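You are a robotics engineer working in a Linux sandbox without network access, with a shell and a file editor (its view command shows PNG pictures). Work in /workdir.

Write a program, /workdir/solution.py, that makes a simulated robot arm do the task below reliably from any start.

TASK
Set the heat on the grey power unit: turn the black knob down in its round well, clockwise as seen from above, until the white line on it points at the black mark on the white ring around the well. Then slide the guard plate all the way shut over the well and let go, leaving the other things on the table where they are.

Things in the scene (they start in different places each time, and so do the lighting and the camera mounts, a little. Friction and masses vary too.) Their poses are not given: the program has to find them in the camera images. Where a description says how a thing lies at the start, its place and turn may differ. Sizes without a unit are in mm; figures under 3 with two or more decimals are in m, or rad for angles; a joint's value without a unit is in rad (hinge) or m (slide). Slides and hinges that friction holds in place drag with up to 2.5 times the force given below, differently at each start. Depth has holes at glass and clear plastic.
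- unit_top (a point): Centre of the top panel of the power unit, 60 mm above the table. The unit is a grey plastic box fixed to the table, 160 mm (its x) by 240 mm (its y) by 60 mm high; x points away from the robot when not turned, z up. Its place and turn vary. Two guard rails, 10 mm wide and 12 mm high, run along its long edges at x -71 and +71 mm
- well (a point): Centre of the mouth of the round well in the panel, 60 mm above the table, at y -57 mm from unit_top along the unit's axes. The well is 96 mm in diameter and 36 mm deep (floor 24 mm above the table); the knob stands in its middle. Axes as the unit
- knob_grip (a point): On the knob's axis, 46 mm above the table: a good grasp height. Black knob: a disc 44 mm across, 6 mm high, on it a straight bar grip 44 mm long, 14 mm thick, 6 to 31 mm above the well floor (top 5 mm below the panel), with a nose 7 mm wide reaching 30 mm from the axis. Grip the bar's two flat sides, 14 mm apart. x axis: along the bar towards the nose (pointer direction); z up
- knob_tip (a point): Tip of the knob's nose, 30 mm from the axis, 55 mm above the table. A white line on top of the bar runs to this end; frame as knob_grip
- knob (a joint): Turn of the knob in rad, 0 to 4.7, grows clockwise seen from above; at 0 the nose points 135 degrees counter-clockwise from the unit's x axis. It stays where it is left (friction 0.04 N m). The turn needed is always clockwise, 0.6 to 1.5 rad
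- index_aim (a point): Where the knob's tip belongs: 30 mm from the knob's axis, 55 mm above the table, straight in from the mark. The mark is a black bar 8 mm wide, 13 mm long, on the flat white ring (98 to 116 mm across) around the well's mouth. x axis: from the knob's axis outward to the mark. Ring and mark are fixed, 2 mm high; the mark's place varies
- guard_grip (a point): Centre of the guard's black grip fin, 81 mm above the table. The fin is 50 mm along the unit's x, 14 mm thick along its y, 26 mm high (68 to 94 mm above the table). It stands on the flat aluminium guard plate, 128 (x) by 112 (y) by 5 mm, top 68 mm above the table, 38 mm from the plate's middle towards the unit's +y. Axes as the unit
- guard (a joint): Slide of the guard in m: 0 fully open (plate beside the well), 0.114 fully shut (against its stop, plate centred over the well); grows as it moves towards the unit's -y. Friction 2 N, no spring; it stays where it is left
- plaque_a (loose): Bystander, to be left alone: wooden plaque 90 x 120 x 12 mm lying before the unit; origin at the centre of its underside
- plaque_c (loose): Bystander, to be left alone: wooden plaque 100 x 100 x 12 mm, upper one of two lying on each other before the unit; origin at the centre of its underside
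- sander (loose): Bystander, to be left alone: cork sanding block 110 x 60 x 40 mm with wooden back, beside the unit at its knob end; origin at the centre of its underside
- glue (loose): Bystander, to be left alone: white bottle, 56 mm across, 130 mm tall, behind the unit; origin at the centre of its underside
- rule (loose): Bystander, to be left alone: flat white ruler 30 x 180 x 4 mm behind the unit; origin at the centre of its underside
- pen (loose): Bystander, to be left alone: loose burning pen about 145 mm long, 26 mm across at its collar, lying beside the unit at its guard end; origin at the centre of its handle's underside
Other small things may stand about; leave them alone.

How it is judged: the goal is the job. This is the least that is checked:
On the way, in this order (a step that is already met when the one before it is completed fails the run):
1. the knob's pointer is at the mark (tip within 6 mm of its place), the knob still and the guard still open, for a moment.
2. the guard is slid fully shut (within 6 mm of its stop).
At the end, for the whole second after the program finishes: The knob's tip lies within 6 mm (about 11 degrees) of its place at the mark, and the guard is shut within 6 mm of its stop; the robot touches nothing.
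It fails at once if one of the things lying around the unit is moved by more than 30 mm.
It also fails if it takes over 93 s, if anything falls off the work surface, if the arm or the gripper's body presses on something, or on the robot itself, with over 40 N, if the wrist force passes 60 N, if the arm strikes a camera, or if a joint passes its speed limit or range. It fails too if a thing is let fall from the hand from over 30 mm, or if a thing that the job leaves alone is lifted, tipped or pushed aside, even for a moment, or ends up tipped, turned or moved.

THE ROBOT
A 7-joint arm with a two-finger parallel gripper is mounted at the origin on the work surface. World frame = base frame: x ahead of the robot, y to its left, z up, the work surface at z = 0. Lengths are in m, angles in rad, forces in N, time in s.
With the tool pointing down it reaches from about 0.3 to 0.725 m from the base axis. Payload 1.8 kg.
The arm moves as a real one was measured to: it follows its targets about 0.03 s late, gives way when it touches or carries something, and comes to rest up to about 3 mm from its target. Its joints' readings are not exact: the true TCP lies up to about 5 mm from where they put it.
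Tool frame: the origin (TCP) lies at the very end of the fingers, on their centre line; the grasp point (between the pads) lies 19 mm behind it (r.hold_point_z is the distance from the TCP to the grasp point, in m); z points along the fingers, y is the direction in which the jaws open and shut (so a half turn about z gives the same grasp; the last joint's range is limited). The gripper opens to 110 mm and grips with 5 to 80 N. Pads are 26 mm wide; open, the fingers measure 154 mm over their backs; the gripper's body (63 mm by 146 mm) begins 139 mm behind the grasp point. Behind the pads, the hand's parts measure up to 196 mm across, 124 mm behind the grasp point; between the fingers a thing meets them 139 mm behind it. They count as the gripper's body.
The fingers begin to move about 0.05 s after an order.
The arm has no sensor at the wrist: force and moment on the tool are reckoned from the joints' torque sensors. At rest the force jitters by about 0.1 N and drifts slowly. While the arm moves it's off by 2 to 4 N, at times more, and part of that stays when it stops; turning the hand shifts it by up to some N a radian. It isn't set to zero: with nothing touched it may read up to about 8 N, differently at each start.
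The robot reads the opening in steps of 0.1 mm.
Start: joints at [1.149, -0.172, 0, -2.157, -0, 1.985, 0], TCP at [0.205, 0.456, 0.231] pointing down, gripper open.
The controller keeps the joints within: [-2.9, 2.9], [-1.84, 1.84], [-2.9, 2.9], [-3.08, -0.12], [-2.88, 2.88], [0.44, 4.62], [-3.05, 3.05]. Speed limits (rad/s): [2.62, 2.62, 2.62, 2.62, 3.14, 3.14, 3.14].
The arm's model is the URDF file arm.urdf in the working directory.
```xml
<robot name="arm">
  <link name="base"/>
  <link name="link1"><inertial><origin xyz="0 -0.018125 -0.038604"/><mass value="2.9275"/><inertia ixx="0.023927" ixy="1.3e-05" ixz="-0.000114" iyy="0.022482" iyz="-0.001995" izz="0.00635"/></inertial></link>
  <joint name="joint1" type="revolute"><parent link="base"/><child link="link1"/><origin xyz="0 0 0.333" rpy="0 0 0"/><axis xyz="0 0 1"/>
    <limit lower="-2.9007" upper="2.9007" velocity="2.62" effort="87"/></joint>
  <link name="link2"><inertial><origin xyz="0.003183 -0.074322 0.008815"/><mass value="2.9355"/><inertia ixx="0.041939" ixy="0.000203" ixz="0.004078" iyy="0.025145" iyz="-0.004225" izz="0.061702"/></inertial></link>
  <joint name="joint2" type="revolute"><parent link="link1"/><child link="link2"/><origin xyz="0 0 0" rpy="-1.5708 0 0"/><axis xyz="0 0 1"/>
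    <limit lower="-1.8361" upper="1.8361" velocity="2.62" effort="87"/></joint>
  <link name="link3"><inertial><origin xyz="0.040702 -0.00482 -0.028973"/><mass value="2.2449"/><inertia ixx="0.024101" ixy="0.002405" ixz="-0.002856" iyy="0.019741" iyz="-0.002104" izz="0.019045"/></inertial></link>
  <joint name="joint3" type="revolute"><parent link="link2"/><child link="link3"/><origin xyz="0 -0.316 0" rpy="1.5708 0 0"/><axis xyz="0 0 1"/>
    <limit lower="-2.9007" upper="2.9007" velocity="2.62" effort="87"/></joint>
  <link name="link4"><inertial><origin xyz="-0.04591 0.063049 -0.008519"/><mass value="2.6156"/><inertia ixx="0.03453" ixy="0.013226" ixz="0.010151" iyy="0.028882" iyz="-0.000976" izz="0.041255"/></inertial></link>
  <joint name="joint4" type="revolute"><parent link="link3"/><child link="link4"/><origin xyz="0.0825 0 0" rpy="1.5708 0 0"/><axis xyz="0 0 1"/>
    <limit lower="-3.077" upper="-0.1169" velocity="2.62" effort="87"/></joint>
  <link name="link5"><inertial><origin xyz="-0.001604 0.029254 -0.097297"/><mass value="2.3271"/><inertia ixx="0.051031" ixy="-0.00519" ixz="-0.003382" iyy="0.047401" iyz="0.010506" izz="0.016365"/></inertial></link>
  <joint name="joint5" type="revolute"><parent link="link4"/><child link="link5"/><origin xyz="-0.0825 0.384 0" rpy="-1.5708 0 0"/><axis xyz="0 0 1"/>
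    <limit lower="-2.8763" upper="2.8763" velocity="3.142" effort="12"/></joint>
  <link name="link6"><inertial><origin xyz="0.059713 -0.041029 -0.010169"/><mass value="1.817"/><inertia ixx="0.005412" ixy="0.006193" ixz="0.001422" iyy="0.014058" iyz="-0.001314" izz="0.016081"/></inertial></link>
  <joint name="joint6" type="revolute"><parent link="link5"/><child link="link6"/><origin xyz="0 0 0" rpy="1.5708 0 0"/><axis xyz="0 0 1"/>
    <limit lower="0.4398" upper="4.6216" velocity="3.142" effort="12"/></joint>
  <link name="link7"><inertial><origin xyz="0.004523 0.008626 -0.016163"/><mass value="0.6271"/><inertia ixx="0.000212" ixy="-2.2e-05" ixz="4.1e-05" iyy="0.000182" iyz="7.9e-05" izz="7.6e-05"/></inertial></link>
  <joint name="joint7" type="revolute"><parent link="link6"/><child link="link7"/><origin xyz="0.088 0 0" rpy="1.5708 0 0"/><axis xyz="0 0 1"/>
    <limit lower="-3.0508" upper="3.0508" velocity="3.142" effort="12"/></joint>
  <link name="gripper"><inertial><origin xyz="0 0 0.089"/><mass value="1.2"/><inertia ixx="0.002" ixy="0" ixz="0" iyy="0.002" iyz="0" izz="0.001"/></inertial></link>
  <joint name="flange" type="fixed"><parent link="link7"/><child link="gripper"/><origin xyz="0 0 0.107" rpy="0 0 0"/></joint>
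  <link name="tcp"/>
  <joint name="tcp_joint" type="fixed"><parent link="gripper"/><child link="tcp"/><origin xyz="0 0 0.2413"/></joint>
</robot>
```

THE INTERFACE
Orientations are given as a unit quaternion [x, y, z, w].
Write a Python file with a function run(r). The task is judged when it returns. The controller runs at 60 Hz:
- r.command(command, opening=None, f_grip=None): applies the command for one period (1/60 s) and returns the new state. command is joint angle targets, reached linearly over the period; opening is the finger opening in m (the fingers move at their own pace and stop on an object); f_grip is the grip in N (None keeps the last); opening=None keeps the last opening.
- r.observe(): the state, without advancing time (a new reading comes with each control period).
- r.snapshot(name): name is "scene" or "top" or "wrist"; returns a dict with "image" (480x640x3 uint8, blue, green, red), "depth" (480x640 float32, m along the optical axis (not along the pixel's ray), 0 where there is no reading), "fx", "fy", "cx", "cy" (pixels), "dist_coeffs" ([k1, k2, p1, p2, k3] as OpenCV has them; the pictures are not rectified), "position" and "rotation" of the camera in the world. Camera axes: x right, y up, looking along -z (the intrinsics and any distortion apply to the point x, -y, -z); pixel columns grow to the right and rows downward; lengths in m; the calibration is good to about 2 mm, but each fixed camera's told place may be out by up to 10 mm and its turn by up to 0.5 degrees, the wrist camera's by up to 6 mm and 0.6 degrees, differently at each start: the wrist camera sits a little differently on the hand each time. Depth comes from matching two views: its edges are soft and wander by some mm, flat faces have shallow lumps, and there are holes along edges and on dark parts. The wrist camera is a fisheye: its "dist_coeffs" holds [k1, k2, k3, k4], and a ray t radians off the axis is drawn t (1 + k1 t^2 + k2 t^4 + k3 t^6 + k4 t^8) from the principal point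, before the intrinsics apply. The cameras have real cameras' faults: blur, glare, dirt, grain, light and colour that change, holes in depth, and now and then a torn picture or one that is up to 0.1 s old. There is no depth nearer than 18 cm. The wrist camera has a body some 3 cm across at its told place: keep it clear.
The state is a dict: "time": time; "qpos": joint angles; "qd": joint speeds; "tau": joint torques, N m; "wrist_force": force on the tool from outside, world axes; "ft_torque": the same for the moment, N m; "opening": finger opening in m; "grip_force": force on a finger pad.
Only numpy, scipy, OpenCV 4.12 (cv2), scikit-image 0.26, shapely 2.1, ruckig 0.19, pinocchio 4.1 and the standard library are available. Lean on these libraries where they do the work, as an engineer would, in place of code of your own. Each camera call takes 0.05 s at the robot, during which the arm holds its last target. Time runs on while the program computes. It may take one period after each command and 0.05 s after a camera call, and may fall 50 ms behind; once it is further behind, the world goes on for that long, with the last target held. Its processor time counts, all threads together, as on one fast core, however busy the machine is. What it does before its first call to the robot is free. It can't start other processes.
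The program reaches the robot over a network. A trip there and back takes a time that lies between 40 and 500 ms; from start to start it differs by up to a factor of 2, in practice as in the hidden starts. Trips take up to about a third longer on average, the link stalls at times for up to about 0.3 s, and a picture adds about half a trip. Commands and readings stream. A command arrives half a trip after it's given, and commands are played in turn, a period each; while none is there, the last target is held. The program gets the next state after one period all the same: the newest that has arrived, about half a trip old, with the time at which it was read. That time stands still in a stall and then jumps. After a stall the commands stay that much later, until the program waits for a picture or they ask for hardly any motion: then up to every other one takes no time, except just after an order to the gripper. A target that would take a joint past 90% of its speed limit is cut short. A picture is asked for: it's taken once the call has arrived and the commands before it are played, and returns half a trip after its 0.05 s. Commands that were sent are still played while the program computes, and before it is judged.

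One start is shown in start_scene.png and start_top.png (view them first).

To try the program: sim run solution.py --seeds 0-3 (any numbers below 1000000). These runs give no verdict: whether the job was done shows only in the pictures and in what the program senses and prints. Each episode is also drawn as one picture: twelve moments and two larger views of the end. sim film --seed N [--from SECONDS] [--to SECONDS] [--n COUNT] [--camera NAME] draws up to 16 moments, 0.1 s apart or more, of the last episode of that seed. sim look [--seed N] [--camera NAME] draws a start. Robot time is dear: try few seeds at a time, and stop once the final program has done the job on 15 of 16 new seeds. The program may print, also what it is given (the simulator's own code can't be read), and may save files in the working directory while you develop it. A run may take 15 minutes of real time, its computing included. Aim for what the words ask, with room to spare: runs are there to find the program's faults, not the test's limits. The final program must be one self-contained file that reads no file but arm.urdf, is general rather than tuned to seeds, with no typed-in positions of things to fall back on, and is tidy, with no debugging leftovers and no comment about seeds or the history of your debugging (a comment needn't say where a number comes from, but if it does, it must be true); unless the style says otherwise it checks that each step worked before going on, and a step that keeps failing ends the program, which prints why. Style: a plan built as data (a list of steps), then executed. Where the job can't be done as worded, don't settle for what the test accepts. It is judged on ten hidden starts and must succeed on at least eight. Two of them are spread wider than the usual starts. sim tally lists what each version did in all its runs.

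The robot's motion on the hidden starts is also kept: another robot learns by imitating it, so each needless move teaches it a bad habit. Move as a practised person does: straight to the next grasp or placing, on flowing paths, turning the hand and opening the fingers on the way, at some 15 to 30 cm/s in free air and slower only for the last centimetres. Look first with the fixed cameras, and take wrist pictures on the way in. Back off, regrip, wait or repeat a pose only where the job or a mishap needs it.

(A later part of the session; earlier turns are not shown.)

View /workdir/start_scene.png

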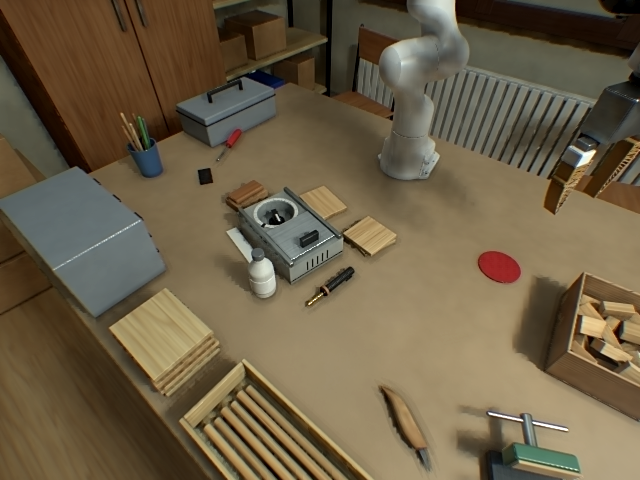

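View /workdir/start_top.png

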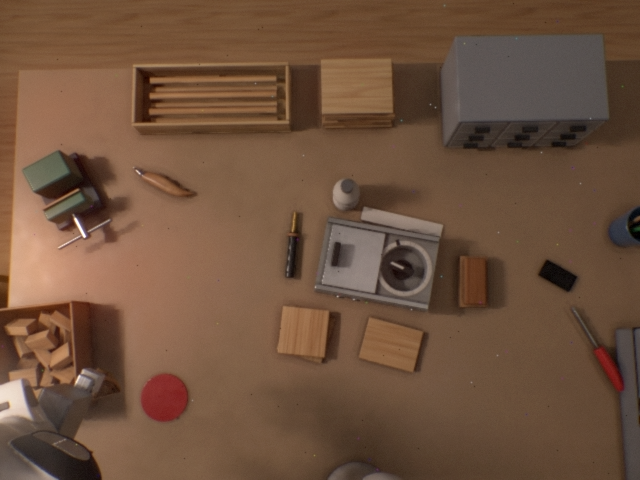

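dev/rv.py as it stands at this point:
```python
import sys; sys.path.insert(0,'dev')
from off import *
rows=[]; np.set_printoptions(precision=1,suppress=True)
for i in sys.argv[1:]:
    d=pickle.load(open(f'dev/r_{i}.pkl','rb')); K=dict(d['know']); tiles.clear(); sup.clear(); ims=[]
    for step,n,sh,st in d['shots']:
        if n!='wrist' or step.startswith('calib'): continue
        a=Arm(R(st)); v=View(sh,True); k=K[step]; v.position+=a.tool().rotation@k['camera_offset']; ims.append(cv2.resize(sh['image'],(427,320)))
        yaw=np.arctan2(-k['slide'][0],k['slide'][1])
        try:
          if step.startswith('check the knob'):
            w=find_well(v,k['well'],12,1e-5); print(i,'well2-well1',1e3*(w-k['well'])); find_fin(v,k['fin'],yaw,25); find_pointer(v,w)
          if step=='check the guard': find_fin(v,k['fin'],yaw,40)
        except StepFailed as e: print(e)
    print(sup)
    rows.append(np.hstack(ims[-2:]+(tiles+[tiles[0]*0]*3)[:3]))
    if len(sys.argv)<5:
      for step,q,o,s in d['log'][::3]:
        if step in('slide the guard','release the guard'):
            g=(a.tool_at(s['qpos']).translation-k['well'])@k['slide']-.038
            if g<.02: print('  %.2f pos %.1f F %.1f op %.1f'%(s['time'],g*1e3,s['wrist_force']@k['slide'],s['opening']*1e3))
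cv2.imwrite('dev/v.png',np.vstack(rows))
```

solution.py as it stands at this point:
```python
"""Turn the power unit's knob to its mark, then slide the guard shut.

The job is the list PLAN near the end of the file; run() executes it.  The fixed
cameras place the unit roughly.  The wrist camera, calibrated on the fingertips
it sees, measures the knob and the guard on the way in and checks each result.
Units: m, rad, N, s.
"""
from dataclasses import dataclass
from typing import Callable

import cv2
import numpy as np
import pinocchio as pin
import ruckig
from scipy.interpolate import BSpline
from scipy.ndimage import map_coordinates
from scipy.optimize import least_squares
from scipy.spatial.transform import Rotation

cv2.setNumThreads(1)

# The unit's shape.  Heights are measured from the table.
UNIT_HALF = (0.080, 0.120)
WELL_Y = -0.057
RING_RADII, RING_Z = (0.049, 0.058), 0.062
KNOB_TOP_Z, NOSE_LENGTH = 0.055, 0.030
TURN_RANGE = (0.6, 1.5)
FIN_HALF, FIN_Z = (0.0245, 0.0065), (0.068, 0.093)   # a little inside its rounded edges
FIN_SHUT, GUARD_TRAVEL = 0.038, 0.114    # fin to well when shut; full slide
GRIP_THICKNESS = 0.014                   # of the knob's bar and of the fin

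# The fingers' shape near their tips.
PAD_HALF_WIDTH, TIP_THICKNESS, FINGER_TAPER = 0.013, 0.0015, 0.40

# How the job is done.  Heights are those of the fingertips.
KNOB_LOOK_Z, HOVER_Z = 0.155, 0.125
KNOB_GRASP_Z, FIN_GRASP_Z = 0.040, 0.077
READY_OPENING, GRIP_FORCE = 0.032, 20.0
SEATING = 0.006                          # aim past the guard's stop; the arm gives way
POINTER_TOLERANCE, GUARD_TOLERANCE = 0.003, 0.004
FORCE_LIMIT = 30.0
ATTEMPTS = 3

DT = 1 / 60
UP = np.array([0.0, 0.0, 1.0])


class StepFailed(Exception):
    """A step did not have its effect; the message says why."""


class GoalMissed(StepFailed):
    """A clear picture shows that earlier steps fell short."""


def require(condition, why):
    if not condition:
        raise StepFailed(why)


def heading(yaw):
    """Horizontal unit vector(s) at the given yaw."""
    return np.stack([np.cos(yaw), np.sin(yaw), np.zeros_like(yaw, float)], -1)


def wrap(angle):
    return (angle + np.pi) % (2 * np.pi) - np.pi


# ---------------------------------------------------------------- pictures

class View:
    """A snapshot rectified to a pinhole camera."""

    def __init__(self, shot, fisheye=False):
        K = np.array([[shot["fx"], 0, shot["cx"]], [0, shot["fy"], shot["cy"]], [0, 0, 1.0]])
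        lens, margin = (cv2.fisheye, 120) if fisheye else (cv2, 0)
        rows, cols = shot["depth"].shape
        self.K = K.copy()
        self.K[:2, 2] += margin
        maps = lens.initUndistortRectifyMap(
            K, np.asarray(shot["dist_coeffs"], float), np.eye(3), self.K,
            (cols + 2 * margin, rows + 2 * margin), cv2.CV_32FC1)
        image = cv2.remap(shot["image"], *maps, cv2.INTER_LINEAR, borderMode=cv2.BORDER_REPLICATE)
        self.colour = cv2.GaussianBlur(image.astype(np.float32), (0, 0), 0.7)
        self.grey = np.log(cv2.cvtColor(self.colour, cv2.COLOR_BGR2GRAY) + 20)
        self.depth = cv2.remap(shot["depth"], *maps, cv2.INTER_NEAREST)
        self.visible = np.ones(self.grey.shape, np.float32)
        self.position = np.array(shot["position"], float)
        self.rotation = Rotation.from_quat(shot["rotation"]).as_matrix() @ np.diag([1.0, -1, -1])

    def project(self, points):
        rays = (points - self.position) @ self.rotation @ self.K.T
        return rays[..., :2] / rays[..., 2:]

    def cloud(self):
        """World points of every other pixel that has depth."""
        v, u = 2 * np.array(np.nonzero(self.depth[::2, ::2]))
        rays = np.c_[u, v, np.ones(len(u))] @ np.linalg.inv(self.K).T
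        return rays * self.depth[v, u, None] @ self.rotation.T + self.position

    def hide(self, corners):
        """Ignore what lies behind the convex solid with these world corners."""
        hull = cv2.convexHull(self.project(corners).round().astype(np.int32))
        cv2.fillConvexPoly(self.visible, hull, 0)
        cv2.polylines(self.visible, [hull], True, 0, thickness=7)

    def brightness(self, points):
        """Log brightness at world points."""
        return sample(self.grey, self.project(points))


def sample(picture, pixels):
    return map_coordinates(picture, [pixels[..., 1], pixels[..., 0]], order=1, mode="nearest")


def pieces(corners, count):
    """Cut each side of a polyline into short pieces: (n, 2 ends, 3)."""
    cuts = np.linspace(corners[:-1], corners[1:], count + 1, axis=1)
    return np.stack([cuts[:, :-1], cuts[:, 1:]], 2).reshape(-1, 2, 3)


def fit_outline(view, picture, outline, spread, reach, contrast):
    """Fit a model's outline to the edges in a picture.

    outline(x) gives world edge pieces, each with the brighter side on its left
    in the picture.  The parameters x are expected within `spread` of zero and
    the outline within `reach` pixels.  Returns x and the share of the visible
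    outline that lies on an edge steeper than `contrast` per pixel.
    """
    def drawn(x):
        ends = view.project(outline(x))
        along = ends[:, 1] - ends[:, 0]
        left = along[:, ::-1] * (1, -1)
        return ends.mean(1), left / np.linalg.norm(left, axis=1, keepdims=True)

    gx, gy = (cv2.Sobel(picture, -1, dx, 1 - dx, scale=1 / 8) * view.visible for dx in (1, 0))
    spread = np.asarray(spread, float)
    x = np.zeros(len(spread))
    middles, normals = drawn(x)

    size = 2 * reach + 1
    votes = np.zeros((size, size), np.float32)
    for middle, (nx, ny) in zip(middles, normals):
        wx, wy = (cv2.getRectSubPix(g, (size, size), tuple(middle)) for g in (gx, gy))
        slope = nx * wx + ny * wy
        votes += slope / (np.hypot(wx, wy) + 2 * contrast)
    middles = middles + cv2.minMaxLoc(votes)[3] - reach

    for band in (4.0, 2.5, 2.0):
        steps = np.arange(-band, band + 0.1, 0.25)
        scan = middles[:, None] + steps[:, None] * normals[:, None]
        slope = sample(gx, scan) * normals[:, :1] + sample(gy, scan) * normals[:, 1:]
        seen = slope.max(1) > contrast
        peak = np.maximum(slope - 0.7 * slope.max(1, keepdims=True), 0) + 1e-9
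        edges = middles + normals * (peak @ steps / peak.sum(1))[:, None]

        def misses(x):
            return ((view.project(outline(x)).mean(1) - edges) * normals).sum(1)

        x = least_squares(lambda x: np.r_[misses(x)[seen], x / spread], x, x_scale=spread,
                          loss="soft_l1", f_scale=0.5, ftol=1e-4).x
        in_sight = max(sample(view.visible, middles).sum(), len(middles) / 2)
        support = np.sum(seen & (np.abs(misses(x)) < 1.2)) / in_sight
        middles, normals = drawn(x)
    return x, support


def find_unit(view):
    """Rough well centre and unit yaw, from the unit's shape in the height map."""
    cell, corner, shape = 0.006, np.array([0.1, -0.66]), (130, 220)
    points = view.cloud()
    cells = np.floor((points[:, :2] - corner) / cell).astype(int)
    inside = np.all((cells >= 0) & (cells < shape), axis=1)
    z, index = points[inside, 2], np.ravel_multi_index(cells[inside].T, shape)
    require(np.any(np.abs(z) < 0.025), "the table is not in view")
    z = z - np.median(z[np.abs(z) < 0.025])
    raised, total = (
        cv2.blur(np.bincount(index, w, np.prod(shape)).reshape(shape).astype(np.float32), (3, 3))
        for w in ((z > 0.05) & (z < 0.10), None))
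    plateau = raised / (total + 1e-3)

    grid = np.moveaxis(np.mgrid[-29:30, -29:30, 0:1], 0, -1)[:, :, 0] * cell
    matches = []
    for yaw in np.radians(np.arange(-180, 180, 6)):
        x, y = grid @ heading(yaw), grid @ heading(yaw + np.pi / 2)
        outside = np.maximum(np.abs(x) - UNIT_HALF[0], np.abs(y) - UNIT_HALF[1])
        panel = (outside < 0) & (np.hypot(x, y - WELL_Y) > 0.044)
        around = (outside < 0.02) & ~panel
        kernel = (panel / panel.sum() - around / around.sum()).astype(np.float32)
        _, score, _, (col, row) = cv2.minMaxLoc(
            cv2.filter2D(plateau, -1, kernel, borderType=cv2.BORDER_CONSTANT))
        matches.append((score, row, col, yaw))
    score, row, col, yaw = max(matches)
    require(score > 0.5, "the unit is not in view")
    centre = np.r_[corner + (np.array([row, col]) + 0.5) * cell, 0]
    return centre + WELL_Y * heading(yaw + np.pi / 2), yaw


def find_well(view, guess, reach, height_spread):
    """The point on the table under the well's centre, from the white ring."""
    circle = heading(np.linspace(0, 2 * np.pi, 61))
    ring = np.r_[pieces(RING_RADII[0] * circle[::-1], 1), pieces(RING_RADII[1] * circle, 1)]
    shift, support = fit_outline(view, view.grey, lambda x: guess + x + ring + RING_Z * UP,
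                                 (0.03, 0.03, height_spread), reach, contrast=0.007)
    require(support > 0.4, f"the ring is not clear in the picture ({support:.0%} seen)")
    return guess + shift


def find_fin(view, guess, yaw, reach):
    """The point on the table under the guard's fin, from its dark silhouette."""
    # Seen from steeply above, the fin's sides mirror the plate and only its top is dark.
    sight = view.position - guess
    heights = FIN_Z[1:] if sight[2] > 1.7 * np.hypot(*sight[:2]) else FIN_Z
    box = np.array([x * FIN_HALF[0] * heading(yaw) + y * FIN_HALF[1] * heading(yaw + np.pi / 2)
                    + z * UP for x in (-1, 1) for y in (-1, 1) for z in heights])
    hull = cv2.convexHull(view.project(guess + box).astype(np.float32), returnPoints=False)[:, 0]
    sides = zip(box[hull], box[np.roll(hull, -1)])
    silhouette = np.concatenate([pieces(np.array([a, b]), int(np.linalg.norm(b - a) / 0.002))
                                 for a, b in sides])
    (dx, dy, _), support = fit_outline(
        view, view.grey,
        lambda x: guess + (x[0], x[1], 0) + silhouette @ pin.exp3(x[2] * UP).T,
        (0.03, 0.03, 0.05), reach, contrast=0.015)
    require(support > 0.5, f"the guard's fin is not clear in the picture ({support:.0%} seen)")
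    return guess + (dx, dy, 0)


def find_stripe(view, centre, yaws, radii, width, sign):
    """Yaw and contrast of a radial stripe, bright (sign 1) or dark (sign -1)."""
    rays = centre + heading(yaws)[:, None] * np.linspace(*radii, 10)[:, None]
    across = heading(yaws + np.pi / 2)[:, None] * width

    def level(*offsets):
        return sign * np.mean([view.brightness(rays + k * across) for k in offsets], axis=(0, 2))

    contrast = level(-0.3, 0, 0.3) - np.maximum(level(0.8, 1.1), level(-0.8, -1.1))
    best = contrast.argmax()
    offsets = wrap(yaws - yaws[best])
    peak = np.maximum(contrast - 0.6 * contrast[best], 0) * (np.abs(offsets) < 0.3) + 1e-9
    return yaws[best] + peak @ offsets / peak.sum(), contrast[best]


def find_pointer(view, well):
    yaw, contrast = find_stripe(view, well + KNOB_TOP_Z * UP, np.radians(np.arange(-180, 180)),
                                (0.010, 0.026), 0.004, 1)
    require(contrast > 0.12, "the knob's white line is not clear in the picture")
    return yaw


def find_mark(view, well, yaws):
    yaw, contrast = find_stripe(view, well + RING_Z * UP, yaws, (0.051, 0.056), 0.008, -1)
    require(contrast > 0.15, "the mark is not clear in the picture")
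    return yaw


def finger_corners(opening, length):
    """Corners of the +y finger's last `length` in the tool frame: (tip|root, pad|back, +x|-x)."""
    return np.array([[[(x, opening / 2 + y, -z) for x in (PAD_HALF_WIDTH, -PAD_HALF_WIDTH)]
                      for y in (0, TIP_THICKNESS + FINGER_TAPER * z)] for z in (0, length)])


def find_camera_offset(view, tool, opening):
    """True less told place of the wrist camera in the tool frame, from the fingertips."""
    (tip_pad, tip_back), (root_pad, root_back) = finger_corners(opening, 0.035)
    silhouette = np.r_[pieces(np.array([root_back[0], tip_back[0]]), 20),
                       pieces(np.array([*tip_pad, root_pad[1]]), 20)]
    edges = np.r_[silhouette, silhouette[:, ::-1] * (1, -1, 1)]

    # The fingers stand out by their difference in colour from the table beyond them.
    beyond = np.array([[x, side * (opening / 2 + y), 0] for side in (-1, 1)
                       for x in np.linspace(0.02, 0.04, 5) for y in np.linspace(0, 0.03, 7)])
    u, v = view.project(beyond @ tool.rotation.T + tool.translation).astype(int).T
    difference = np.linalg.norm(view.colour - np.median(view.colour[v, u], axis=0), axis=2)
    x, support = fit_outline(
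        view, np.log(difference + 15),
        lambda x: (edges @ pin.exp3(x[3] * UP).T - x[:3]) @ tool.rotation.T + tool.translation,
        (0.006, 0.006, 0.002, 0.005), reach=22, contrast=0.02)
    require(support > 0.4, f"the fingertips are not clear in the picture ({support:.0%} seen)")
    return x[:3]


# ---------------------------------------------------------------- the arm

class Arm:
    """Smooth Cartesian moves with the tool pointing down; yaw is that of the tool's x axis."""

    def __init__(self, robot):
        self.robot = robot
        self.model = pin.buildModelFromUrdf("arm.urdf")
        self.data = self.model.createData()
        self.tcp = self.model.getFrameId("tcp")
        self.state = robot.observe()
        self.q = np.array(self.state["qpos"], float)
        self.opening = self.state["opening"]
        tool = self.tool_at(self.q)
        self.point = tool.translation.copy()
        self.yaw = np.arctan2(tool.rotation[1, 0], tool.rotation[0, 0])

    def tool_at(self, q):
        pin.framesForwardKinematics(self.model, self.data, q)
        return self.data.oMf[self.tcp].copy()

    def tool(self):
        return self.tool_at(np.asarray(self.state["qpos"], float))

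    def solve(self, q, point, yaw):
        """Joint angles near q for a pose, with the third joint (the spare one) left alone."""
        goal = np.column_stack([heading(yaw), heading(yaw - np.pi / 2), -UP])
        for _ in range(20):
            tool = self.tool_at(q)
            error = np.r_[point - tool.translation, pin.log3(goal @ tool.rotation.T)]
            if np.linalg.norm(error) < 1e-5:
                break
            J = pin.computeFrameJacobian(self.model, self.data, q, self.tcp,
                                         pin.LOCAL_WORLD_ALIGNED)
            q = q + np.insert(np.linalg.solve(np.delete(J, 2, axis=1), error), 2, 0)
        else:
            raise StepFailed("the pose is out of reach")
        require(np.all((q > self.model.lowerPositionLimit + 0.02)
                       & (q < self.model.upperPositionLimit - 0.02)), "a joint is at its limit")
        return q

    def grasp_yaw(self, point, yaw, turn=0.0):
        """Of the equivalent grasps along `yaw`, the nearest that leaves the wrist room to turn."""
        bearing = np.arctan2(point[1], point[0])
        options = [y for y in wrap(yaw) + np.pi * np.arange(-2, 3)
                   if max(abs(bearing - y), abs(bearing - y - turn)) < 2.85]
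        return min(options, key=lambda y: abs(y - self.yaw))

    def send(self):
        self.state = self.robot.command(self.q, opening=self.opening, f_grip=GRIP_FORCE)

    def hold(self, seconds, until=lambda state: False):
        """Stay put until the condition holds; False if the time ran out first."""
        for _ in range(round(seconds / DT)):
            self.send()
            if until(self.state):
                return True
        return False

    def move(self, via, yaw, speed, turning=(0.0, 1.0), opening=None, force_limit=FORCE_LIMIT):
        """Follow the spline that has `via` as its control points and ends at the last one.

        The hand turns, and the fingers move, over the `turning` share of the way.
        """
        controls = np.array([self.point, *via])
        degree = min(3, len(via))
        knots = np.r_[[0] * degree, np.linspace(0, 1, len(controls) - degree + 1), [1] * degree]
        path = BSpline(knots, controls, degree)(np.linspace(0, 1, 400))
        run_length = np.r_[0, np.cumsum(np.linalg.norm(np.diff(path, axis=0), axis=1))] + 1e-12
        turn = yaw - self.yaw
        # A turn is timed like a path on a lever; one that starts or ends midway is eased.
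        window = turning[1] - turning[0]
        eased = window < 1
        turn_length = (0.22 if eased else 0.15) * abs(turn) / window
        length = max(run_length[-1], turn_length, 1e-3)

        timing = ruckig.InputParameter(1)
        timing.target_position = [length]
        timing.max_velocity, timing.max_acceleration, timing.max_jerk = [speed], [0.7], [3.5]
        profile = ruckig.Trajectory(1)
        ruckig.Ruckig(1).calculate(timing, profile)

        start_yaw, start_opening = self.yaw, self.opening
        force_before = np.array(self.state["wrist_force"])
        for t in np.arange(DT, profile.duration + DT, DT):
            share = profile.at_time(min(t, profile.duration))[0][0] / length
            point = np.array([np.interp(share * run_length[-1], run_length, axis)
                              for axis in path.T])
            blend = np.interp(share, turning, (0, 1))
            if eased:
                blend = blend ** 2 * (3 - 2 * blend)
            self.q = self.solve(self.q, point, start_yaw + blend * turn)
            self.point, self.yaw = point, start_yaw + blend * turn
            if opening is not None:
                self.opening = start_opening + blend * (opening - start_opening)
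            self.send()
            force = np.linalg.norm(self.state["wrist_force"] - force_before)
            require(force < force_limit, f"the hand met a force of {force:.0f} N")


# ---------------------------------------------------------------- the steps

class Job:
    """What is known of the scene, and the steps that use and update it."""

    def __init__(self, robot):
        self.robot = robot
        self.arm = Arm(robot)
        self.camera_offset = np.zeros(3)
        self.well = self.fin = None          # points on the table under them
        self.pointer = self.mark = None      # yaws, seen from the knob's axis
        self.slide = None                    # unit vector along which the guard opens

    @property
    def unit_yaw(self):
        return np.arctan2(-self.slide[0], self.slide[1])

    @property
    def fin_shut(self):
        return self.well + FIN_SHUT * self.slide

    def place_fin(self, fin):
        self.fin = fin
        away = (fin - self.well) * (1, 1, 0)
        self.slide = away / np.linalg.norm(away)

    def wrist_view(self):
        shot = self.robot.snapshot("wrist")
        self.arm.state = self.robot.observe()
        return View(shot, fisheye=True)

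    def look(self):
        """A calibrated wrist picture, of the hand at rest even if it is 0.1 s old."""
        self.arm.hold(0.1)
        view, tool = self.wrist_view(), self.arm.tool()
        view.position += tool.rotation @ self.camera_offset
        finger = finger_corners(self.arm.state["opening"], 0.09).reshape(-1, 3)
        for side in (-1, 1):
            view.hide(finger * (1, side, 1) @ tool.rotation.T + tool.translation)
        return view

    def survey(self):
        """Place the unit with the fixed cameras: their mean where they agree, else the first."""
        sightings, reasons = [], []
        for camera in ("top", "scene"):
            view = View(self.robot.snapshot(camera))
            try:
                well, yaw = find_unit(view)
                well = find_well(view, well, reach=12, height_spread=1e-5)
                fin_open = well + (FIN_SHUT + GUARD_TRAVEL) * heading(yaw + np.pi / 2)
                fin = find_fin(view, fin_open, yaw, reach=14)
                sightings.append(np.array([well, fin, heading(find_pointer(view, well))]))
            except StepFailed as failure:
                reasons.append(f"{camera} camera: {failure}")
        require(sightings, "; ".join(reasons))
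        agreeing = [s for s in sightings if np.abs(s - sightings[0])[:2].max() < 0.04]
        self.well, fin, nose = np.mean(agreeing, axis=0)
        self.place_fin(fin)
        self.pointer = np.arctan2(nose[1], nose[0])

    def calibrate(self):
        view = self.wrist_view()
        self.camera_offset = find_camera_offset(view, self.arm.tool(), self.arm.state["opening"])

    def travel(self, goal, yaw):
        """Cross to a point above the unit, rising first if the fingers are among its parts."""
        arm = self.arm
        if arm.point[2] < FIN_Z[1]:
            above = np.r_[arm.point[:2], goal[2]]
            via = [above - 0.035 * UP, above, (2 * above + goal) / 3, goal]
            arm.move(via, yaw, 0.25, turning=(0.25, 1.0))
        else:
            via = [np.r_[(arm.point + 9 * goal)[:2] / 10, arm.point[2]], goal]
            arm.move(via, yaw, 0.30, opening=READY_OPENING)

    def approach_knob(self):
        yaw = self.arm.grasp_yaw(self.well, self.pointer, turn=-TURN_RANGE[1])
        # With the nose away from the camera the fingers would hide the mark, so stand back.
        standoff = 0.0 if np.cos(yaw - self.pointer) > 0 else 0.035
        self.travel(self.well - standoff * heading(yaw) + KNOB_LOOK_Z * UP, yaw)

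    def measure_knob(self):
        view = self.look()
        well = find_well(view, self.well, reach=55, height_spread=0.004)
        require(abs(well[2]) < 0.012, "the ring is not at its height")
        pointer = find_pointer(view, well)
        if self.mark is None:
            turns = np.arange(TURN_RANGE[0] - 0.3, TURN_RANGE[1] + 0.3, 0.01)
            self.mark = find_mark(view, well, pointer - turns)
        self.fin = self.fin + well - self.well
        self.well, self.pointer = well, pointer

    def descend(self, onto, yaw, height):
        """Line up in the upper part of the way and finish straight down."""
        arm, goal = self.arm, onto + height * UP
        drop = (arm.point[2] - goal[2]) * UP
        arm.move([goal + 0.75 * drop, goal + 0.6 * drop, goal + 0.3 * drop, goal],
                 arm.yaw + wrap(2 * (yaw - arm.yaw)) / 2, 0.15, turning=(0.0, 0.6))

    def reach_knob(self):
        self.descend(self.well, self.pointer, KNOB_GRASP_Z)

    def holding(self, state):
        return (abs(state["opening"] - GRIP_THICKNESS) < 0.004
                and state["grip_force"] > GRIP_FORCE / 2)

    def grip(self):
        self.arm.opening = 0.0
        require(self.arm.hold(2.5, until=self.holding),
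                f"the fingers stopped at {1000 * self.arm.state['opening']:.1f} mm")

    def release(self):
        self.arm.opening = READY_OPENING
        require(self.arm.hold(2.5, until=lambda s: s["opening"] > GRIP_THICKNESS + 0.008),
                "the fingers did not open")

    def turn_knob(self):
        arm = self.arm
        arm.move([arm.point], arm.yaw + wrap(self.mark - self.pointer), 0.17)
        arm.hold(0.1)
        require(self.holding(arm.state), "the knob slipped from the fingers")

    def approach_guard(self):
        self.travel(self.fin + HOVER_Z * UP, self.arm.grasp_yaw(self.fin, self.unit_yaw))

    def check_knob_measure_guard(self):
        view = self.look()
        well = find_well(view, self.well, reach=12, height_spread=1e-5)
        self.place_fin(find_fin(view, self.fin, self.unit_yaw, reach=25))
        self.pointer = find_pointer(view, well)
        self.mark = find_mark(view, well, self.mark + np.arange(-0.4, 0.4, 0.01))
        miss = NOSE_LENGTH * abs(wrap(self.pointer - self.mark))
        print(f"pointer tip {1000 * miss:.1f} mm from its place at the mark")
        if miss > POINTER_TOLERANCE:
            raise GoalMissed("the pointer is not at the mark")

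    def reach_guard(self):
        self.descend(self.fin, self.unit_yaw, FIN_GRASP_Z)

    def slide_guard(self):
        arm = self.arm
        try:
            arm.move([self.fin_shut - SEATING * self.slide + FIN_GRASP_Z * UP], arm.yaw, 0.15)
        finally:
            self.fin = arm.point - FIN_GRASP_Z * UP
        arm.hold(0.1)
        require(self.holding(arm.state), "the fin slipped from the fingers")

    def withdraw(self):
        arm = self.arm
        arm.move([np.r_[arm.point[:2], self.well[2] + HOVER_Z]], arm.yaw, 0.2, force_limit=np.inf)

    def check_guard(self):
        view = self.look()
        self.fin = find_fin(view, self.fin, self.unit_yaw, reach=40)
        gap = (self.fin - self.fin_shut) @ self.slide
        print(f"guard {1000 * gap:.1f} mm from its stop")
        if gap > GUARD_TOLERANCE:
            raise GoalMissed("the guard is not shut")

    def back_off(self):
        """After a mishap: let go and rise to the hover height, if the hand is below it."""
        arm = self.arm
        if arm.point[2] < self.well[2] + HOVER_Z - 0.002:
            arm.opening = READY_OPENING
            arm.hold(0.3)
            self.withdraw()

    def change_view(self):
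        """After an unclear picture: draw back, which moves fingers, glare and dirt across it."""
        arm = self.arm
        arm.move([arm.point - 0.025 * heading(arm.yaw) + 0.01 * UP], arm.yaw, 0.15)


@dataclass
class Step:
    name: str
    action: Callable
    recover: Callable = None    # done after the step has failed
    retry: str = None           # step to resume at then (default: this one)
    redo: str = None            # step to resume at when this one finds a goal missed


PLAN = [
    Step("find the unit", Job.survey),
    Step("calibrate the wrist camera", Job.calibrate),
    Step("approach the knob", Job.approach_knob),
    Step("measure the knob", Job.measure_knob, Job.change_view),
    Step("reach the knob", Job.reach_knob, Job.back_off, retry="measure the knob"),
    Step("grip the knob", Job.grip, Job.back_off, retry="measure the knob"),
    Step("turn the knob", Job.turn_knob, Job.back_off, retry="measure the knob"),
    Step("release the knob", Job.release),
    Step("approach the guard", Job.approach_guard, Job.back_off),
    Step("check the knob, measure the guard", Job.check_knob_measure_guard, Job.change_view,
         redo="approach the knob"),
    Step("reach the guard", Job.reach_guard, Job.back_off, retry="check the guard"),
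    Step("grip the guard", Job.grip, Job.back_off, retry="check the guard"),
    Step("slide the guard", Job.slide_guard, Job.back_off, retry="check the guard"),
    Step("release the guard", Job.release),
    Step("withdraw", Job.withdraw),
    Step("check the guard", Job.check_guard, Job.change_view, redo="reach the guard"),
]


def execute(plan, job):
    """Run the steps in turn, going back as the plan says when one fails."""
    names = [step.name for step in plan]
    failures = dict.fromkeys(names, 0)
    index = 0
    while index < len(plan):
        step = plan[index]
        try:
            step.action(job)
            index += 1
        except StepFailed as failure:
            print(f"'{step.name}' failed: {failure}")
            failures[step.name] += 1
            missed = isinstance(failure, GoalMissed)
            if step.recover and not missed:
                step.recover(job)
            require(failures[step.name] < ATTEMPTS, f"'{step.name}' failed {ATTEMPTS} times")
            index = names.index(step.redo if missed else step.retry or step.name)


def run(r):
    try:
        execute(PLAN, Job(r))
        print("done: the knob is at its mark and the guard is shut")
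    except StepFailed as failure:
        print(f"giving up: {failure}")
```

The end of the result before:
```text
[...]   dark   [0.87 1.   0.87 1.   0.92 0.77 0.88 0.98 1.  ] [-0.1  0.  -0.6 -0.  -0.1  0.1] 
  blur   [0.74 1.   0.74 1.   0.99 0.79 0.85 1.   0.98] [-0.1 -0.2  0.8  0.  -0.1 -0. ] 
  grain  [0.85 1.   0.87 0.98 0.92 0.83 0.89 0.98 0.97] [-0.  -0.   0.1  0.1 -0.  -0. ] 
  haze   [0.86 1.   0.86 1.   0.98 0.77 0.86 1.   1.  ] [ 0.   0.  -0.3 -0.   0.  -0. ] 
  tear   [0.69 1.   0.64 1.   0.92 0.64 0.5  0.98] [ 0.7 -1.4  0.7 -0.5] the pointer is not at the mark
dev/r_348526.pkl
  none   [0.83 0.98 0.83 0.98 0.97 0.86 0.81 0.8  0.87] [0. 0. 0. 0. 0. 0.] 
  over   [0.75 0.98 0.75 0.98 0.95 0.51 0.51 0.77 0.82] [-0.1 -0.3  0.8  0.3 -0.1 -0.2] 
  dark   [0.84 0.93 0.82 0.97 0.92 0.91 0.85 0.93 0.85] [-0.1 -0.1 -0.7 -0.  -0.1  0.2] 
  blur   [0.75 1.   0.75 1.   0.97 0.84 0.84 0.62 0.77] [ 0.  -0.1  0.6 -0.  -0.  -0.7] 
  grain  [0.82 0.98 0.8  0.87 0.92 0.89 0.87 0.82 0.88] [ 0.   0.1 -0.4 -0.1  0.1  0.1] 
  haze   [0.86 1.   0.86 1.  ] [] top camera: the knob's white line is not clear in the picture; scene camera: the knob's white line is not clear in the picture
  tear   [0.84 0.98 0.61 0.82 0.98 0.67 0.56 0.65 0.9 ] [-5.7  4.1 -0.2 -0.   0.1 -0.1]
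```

```bash
cd /workdir; cat > dev/t.py <<'E'
import sys; sys.path.insert(0,'.')
import pickle,glob
import solution as S
from solution import *
sup=[]; o=S.fit_outline
def fo(*a,**k):
    x,s=o(*a,**k); sup.append(s); return x,s
S.fit_outline=fo
T=[]
def tear(im):
    g=cv2.cvtColor(im,cv2.COLOR_BGR2GRAY).astype(np.float32); g=cv2.blur(g,(5,1)); d=np.abs(np.diff(g,axis=0)).mean(1)
    from scipy.ndimage import median_filter
    r=d/median_filter(d,9); return r.max(),r.argmax()
for f in glob.glob('dev/g[01]_*'):
    d=pickle.load(open(f,'rb'))
    T+=[(*tear(d[n]['image']),f,n) for n in('top','scene','wrist','look') if n in d]
for f in glob.glob('dev/r_*'):
    d=pickle.load(open(f,'rb')); K=dict(d['know'])
    T+=[(*tear(s[2]['image']),f,s[0]) for s in d['shots']]
    sh=[s for s in d['shots'] if s[0]=='measure the knob'][0][2]; v=View(sh,True); sup.clear()
    for a in np.arange(0,6.2,.8):
        try: find_well(v,K['approach the knob']['well']+.075*heading(a),25,.004)
        except StepFailed: pass
    print('false ring',np.round(sup,2))
print(len(T),*sorted(T)[-5:],sep='\n')
E
python dev/t.py; sed -i 's/require(support > 0.4, f"the ring/require(support > 0.1, f"the ring/' solution.py; python dev/stress.py 6 | grep over
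```

```text
false ring [0.2  0.18 0.18 0.28 0.23 0.27 0.3  0.22]
false ring [0.28 0.18 0.16 0.18 0.26 0.22 0.33 0.21]
false ring [0.12 0.31 0.36 0.28 0.22 0.28 0.28 0.27]
false ring [0.24 0.29 0.28 0.23 0.36 0.29 0.22 0.27]
false ring [0.22 0.21 0.18 0.3  0.34 0.41 0.32 0.23]
false ring [0.22 0.28 0.28 0.32 0.28 0.27 0.28 0.24]
68
(np.float32(3.1466823), np.int64(64), 'dev/g1_326929.pkl', 'top')
(np.float32(3.3800004), np.int64(121), 'dev/r_317873.pkl', 'check the guard')
(np.float32(3.4354835), np.int64(209), 'dev/g1_311172.pkl', 'top')
(np.float32(3.5229259), np.int64(32), 'dev/r_347766.pkl', 'find the unit')
(np.float32(3.8390043), np.int64(335), 'dev/g1_346387.pkl', 'scene')
  over   [0.89 1.   0.89 1.   0.82 0.46 0.27 1.   0.98] [ 0.1 -0.1 -0.8 -0.4 -0.6 -0.1] 
  over   [0.38 1.   0.38 1.   0.83 0.52 0.58 0.95 0.95] [-0.2 -0.7  0.7  0.6 -0.2 -0. ] 
  over   [0.26 0.85 0.26 0.85 0.99 0.31] [ 0.7 -0.6 -4.8 -0.8] 
  over   [0.25 1.   0.25 1.   0.87 0.44 0.28 0.93 0.95] [ 0.2 -0.2 -1.2 -0.2 -0.3  0.2] 
  over   [0.35 1.   0.35 1.   0.96 0.44 0.32 1.   0.98] [ 0.  -0.2 -1.1 -0.3 -0.4  0.4] 
  over   [0.75 0.98 0.75 0.98 0.95 0.51 0.51 0.77 0.82] [-0.1 -0.3  0.8  0.3 -0.1 -0.2]
```

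```bash
cd /workdir; cat > dev/ed.py <<'E'
s=open('solution.py').read()
def rep(a,b):
    global s
    assert s.count(a)==1,a
    s=s.replace(a,b)
rep('''    require(support > 0.1, f"the ring''','''    # Bright light washes out much of the ring; finding the line and the mark confirms the fit.
    require(support > 0.22, f"the ring''')
rep("def find_pointer(view, well):","def find_pointer(view, well, least_contrast=0.12):")
rep("require(contrast > 0.12,","require(contrast > least_contrast,")
rep('''                sightings.append(np.array([well, fin, heading(find_pointer(view, well))]))''','''                pointer = find_pointer(view, well, least_contrast=0.05)
                sightings.append(np.array([well, fin, heading(pointer)]))''')
a=s.index("    def check_knob_measure_guard"); b=s.index("    def reach_guard")
s=s[:a]+'''    def verify(self, what, measure_miss, tolerance):
        """Check a result in a picture; a miss counts only if a second picture shows it too."""
        for _ in range(2):
            miss = measure_miss(self.look())
            report = f"{what}: off by {1000 * miss:.1f} mm"
            if miss <= tolerance:
                print(report)
                return
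        raise GoalMissed(report)

    def check_knob_measure_guard(self):
        def pointer_miss(view):
            well = find_well(view, self.well, reach=12, height_spread=1e-5)
            self.pointer = find_pointer(view, well)
            self.mark = find_mark(view, well, self.mark + np.arange(-0.4, 0.4, 0.01))
            self.place_fin(find_fin(view, self.fin, self.unit_yaw, reach=25))
            return NOSE_LENGTH * abs(wrap(self.pointer - self.mark))

        self.verify("pointer at the mark", pointer_miss, POINTER_TOLERANCE)

'''+s[b:]
a=s.index("    def check_guard"); b=s.index("    def back_off")
s=s[:a]+'''    def check_guard(self):
        def gap(view):
            self.fin = find_fin(view, self.fin, self.unit_yaw, reach=40)
            return (self.fin - self.fin_shut) @ self.slide

        self.verify("guard at its stop", gap, GUARD_TOLERANCE)

'''+s[b:]
rep('''import cv2
import numpy''','''import cv2
import numpy''')
open('solution.py','w').write(s)
E
python dev/ed.py; python dev/stress.py 6 2>&1| grep -E "over|haze" ; mkdir -p dev/old; mv dev/r_* dev/old
(cat solution.py dev/tail.py; echo VERBOSE=0) > dev/logged.py; sim run dev/logged.py --seeds 24 | grep -v drawn;  sim run dev/logged.py --seeds 30-34 | grep -v drawn; python dev/rv.py $(ls dev/r_* | sed 's/.*r_//;s/.pkl//')
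```

View /workdir/dev/v.png

```text
  over   [0.89 1.   0.89 1.   0.82 0.46 0.27 1.   0.98] [ 0.1 -0.1 -0.8 -0.4 -0.6 -0.1] 
  haze   [0.9  1.   0.9  1.   0.83 0.86 0.86 1.   1.  ] [-0.1  0.  -0.4 -0.1 -0.   0.1] 
  over   [0.38 1.   0.38 1.   0.83 0.52 0.58 0.95 0.95] [-0.2 -0.7  0.7  0.6 -0.2 -0. ] 
  haze   [0.91 1.   0.91 1.   0.94 0.89 0.79 1.   1.  ] [ 0.   0.2 -0.2 -0.1  0.   0.1] 
seed 24: ran (15.97 s, 0.35 s of it while the program computed)
  peaks (forces smoothed over 0.04 s; joint_speed as a share of its limit): {'wrist_N': 8.31, 'joint_speed': 0.38}
  printed:
    pointer at the mark: off by 0.4 mm
    guard at its stop: off by 0.3 mm
    done: the knob is at its mark and the guard is shut
    id 336181
1 run
seed 30: ran (14.82 s, 0.4 s of it while the program computed)
  peaks (forces smoothed over 0.04 s; joint_speed as a share of its limit): {'wrist_N': 6.83, 'joint_speed': 0.36}
  printed:
    pointer at the mark: off by 0.8 mm
    guard at its stop: off by -1.2 mm
    done: the knob is at its mark and the guard is shut
    id 328573
seed 31: ran (16.41 s, 0.32 s of it while the program computed)
  peaks (forces smoothed over 0.04 s; joint_speed as a share of its limit): {'wrist_N': 7.35, 'joint_speed': 0.36}
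  printed:
    pointer at the mark: off by 0.4 mm
    guard at its stop: off by -0.4 mm
    done: the knob is at its mark and the guard is shut
    id 329598
seed 32: ran (14.96 s, 0.39 s of it while the program computed)
  peaks (forces smoothed over 0.04 s; joint_speed as a share of its limit): {'wrist_N': 6.83, 'joint_speed': 0.36}
  printed:
    pointer at the mark: off by 0.6 mm
    guard at its stop: off by 0.2 mm
    done: the knob is at its mark and the guard is shut
    id 341251
seed 33: ran (14.87 s, 0.44 s of it while the program computed)
  peaks (forces smoothed over 0.04 s; joint_speed as a share of its limit): {'wrist_N': 7.26, 'joint_speed': 0.39}
  printed:
    pointer at the mark: off by 0.6 mm
    guard at its stop: off by 0.2 mm
    done: the knob is at its mark and the guard is shut
    id 346386
seed 34: ran (14.69 s, 0.41 s of it while the program computed)
  peaks (forces smoothed over 0.04 s; joint_speed as a share of its limit): {'wrist_N': 7.84, 'joint_speed': 0.47}
  printed:
    pointer at the mark: off by 0.4 mm
    guard at its stop: off by 1.3 mm
    done: the knob is at its mark and the guard is shut
    id 323355
5 run
323355 well2-well1 [-1.2  1.5  0. ]
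[0.71, 0.98, ('c', 0.73), 1.0]
328573 well2-well1 [ 1.1  0.4 -0. ]
[0.67, 0.98, ('c', 0.72), 0.98]
329598 well2-well1 [-1.9 -1.1  0. ]
[0.86, 0.98, ('c', 0.76), 0.97]
336181 well2-well1 [ 0.1  0.8 -0. ]
[0.48, 0.95, ('c', 0.51), 0.97]
341251 well2-well1 [-1.5  0.8 -0. ]
[0.85, 0.98, ('c', 0.82), 0.98]
346386 well2-well1 [-1.8  0.9 -0. ]
[0.85, 1.0, ('c', 0.74), 0.98]
```

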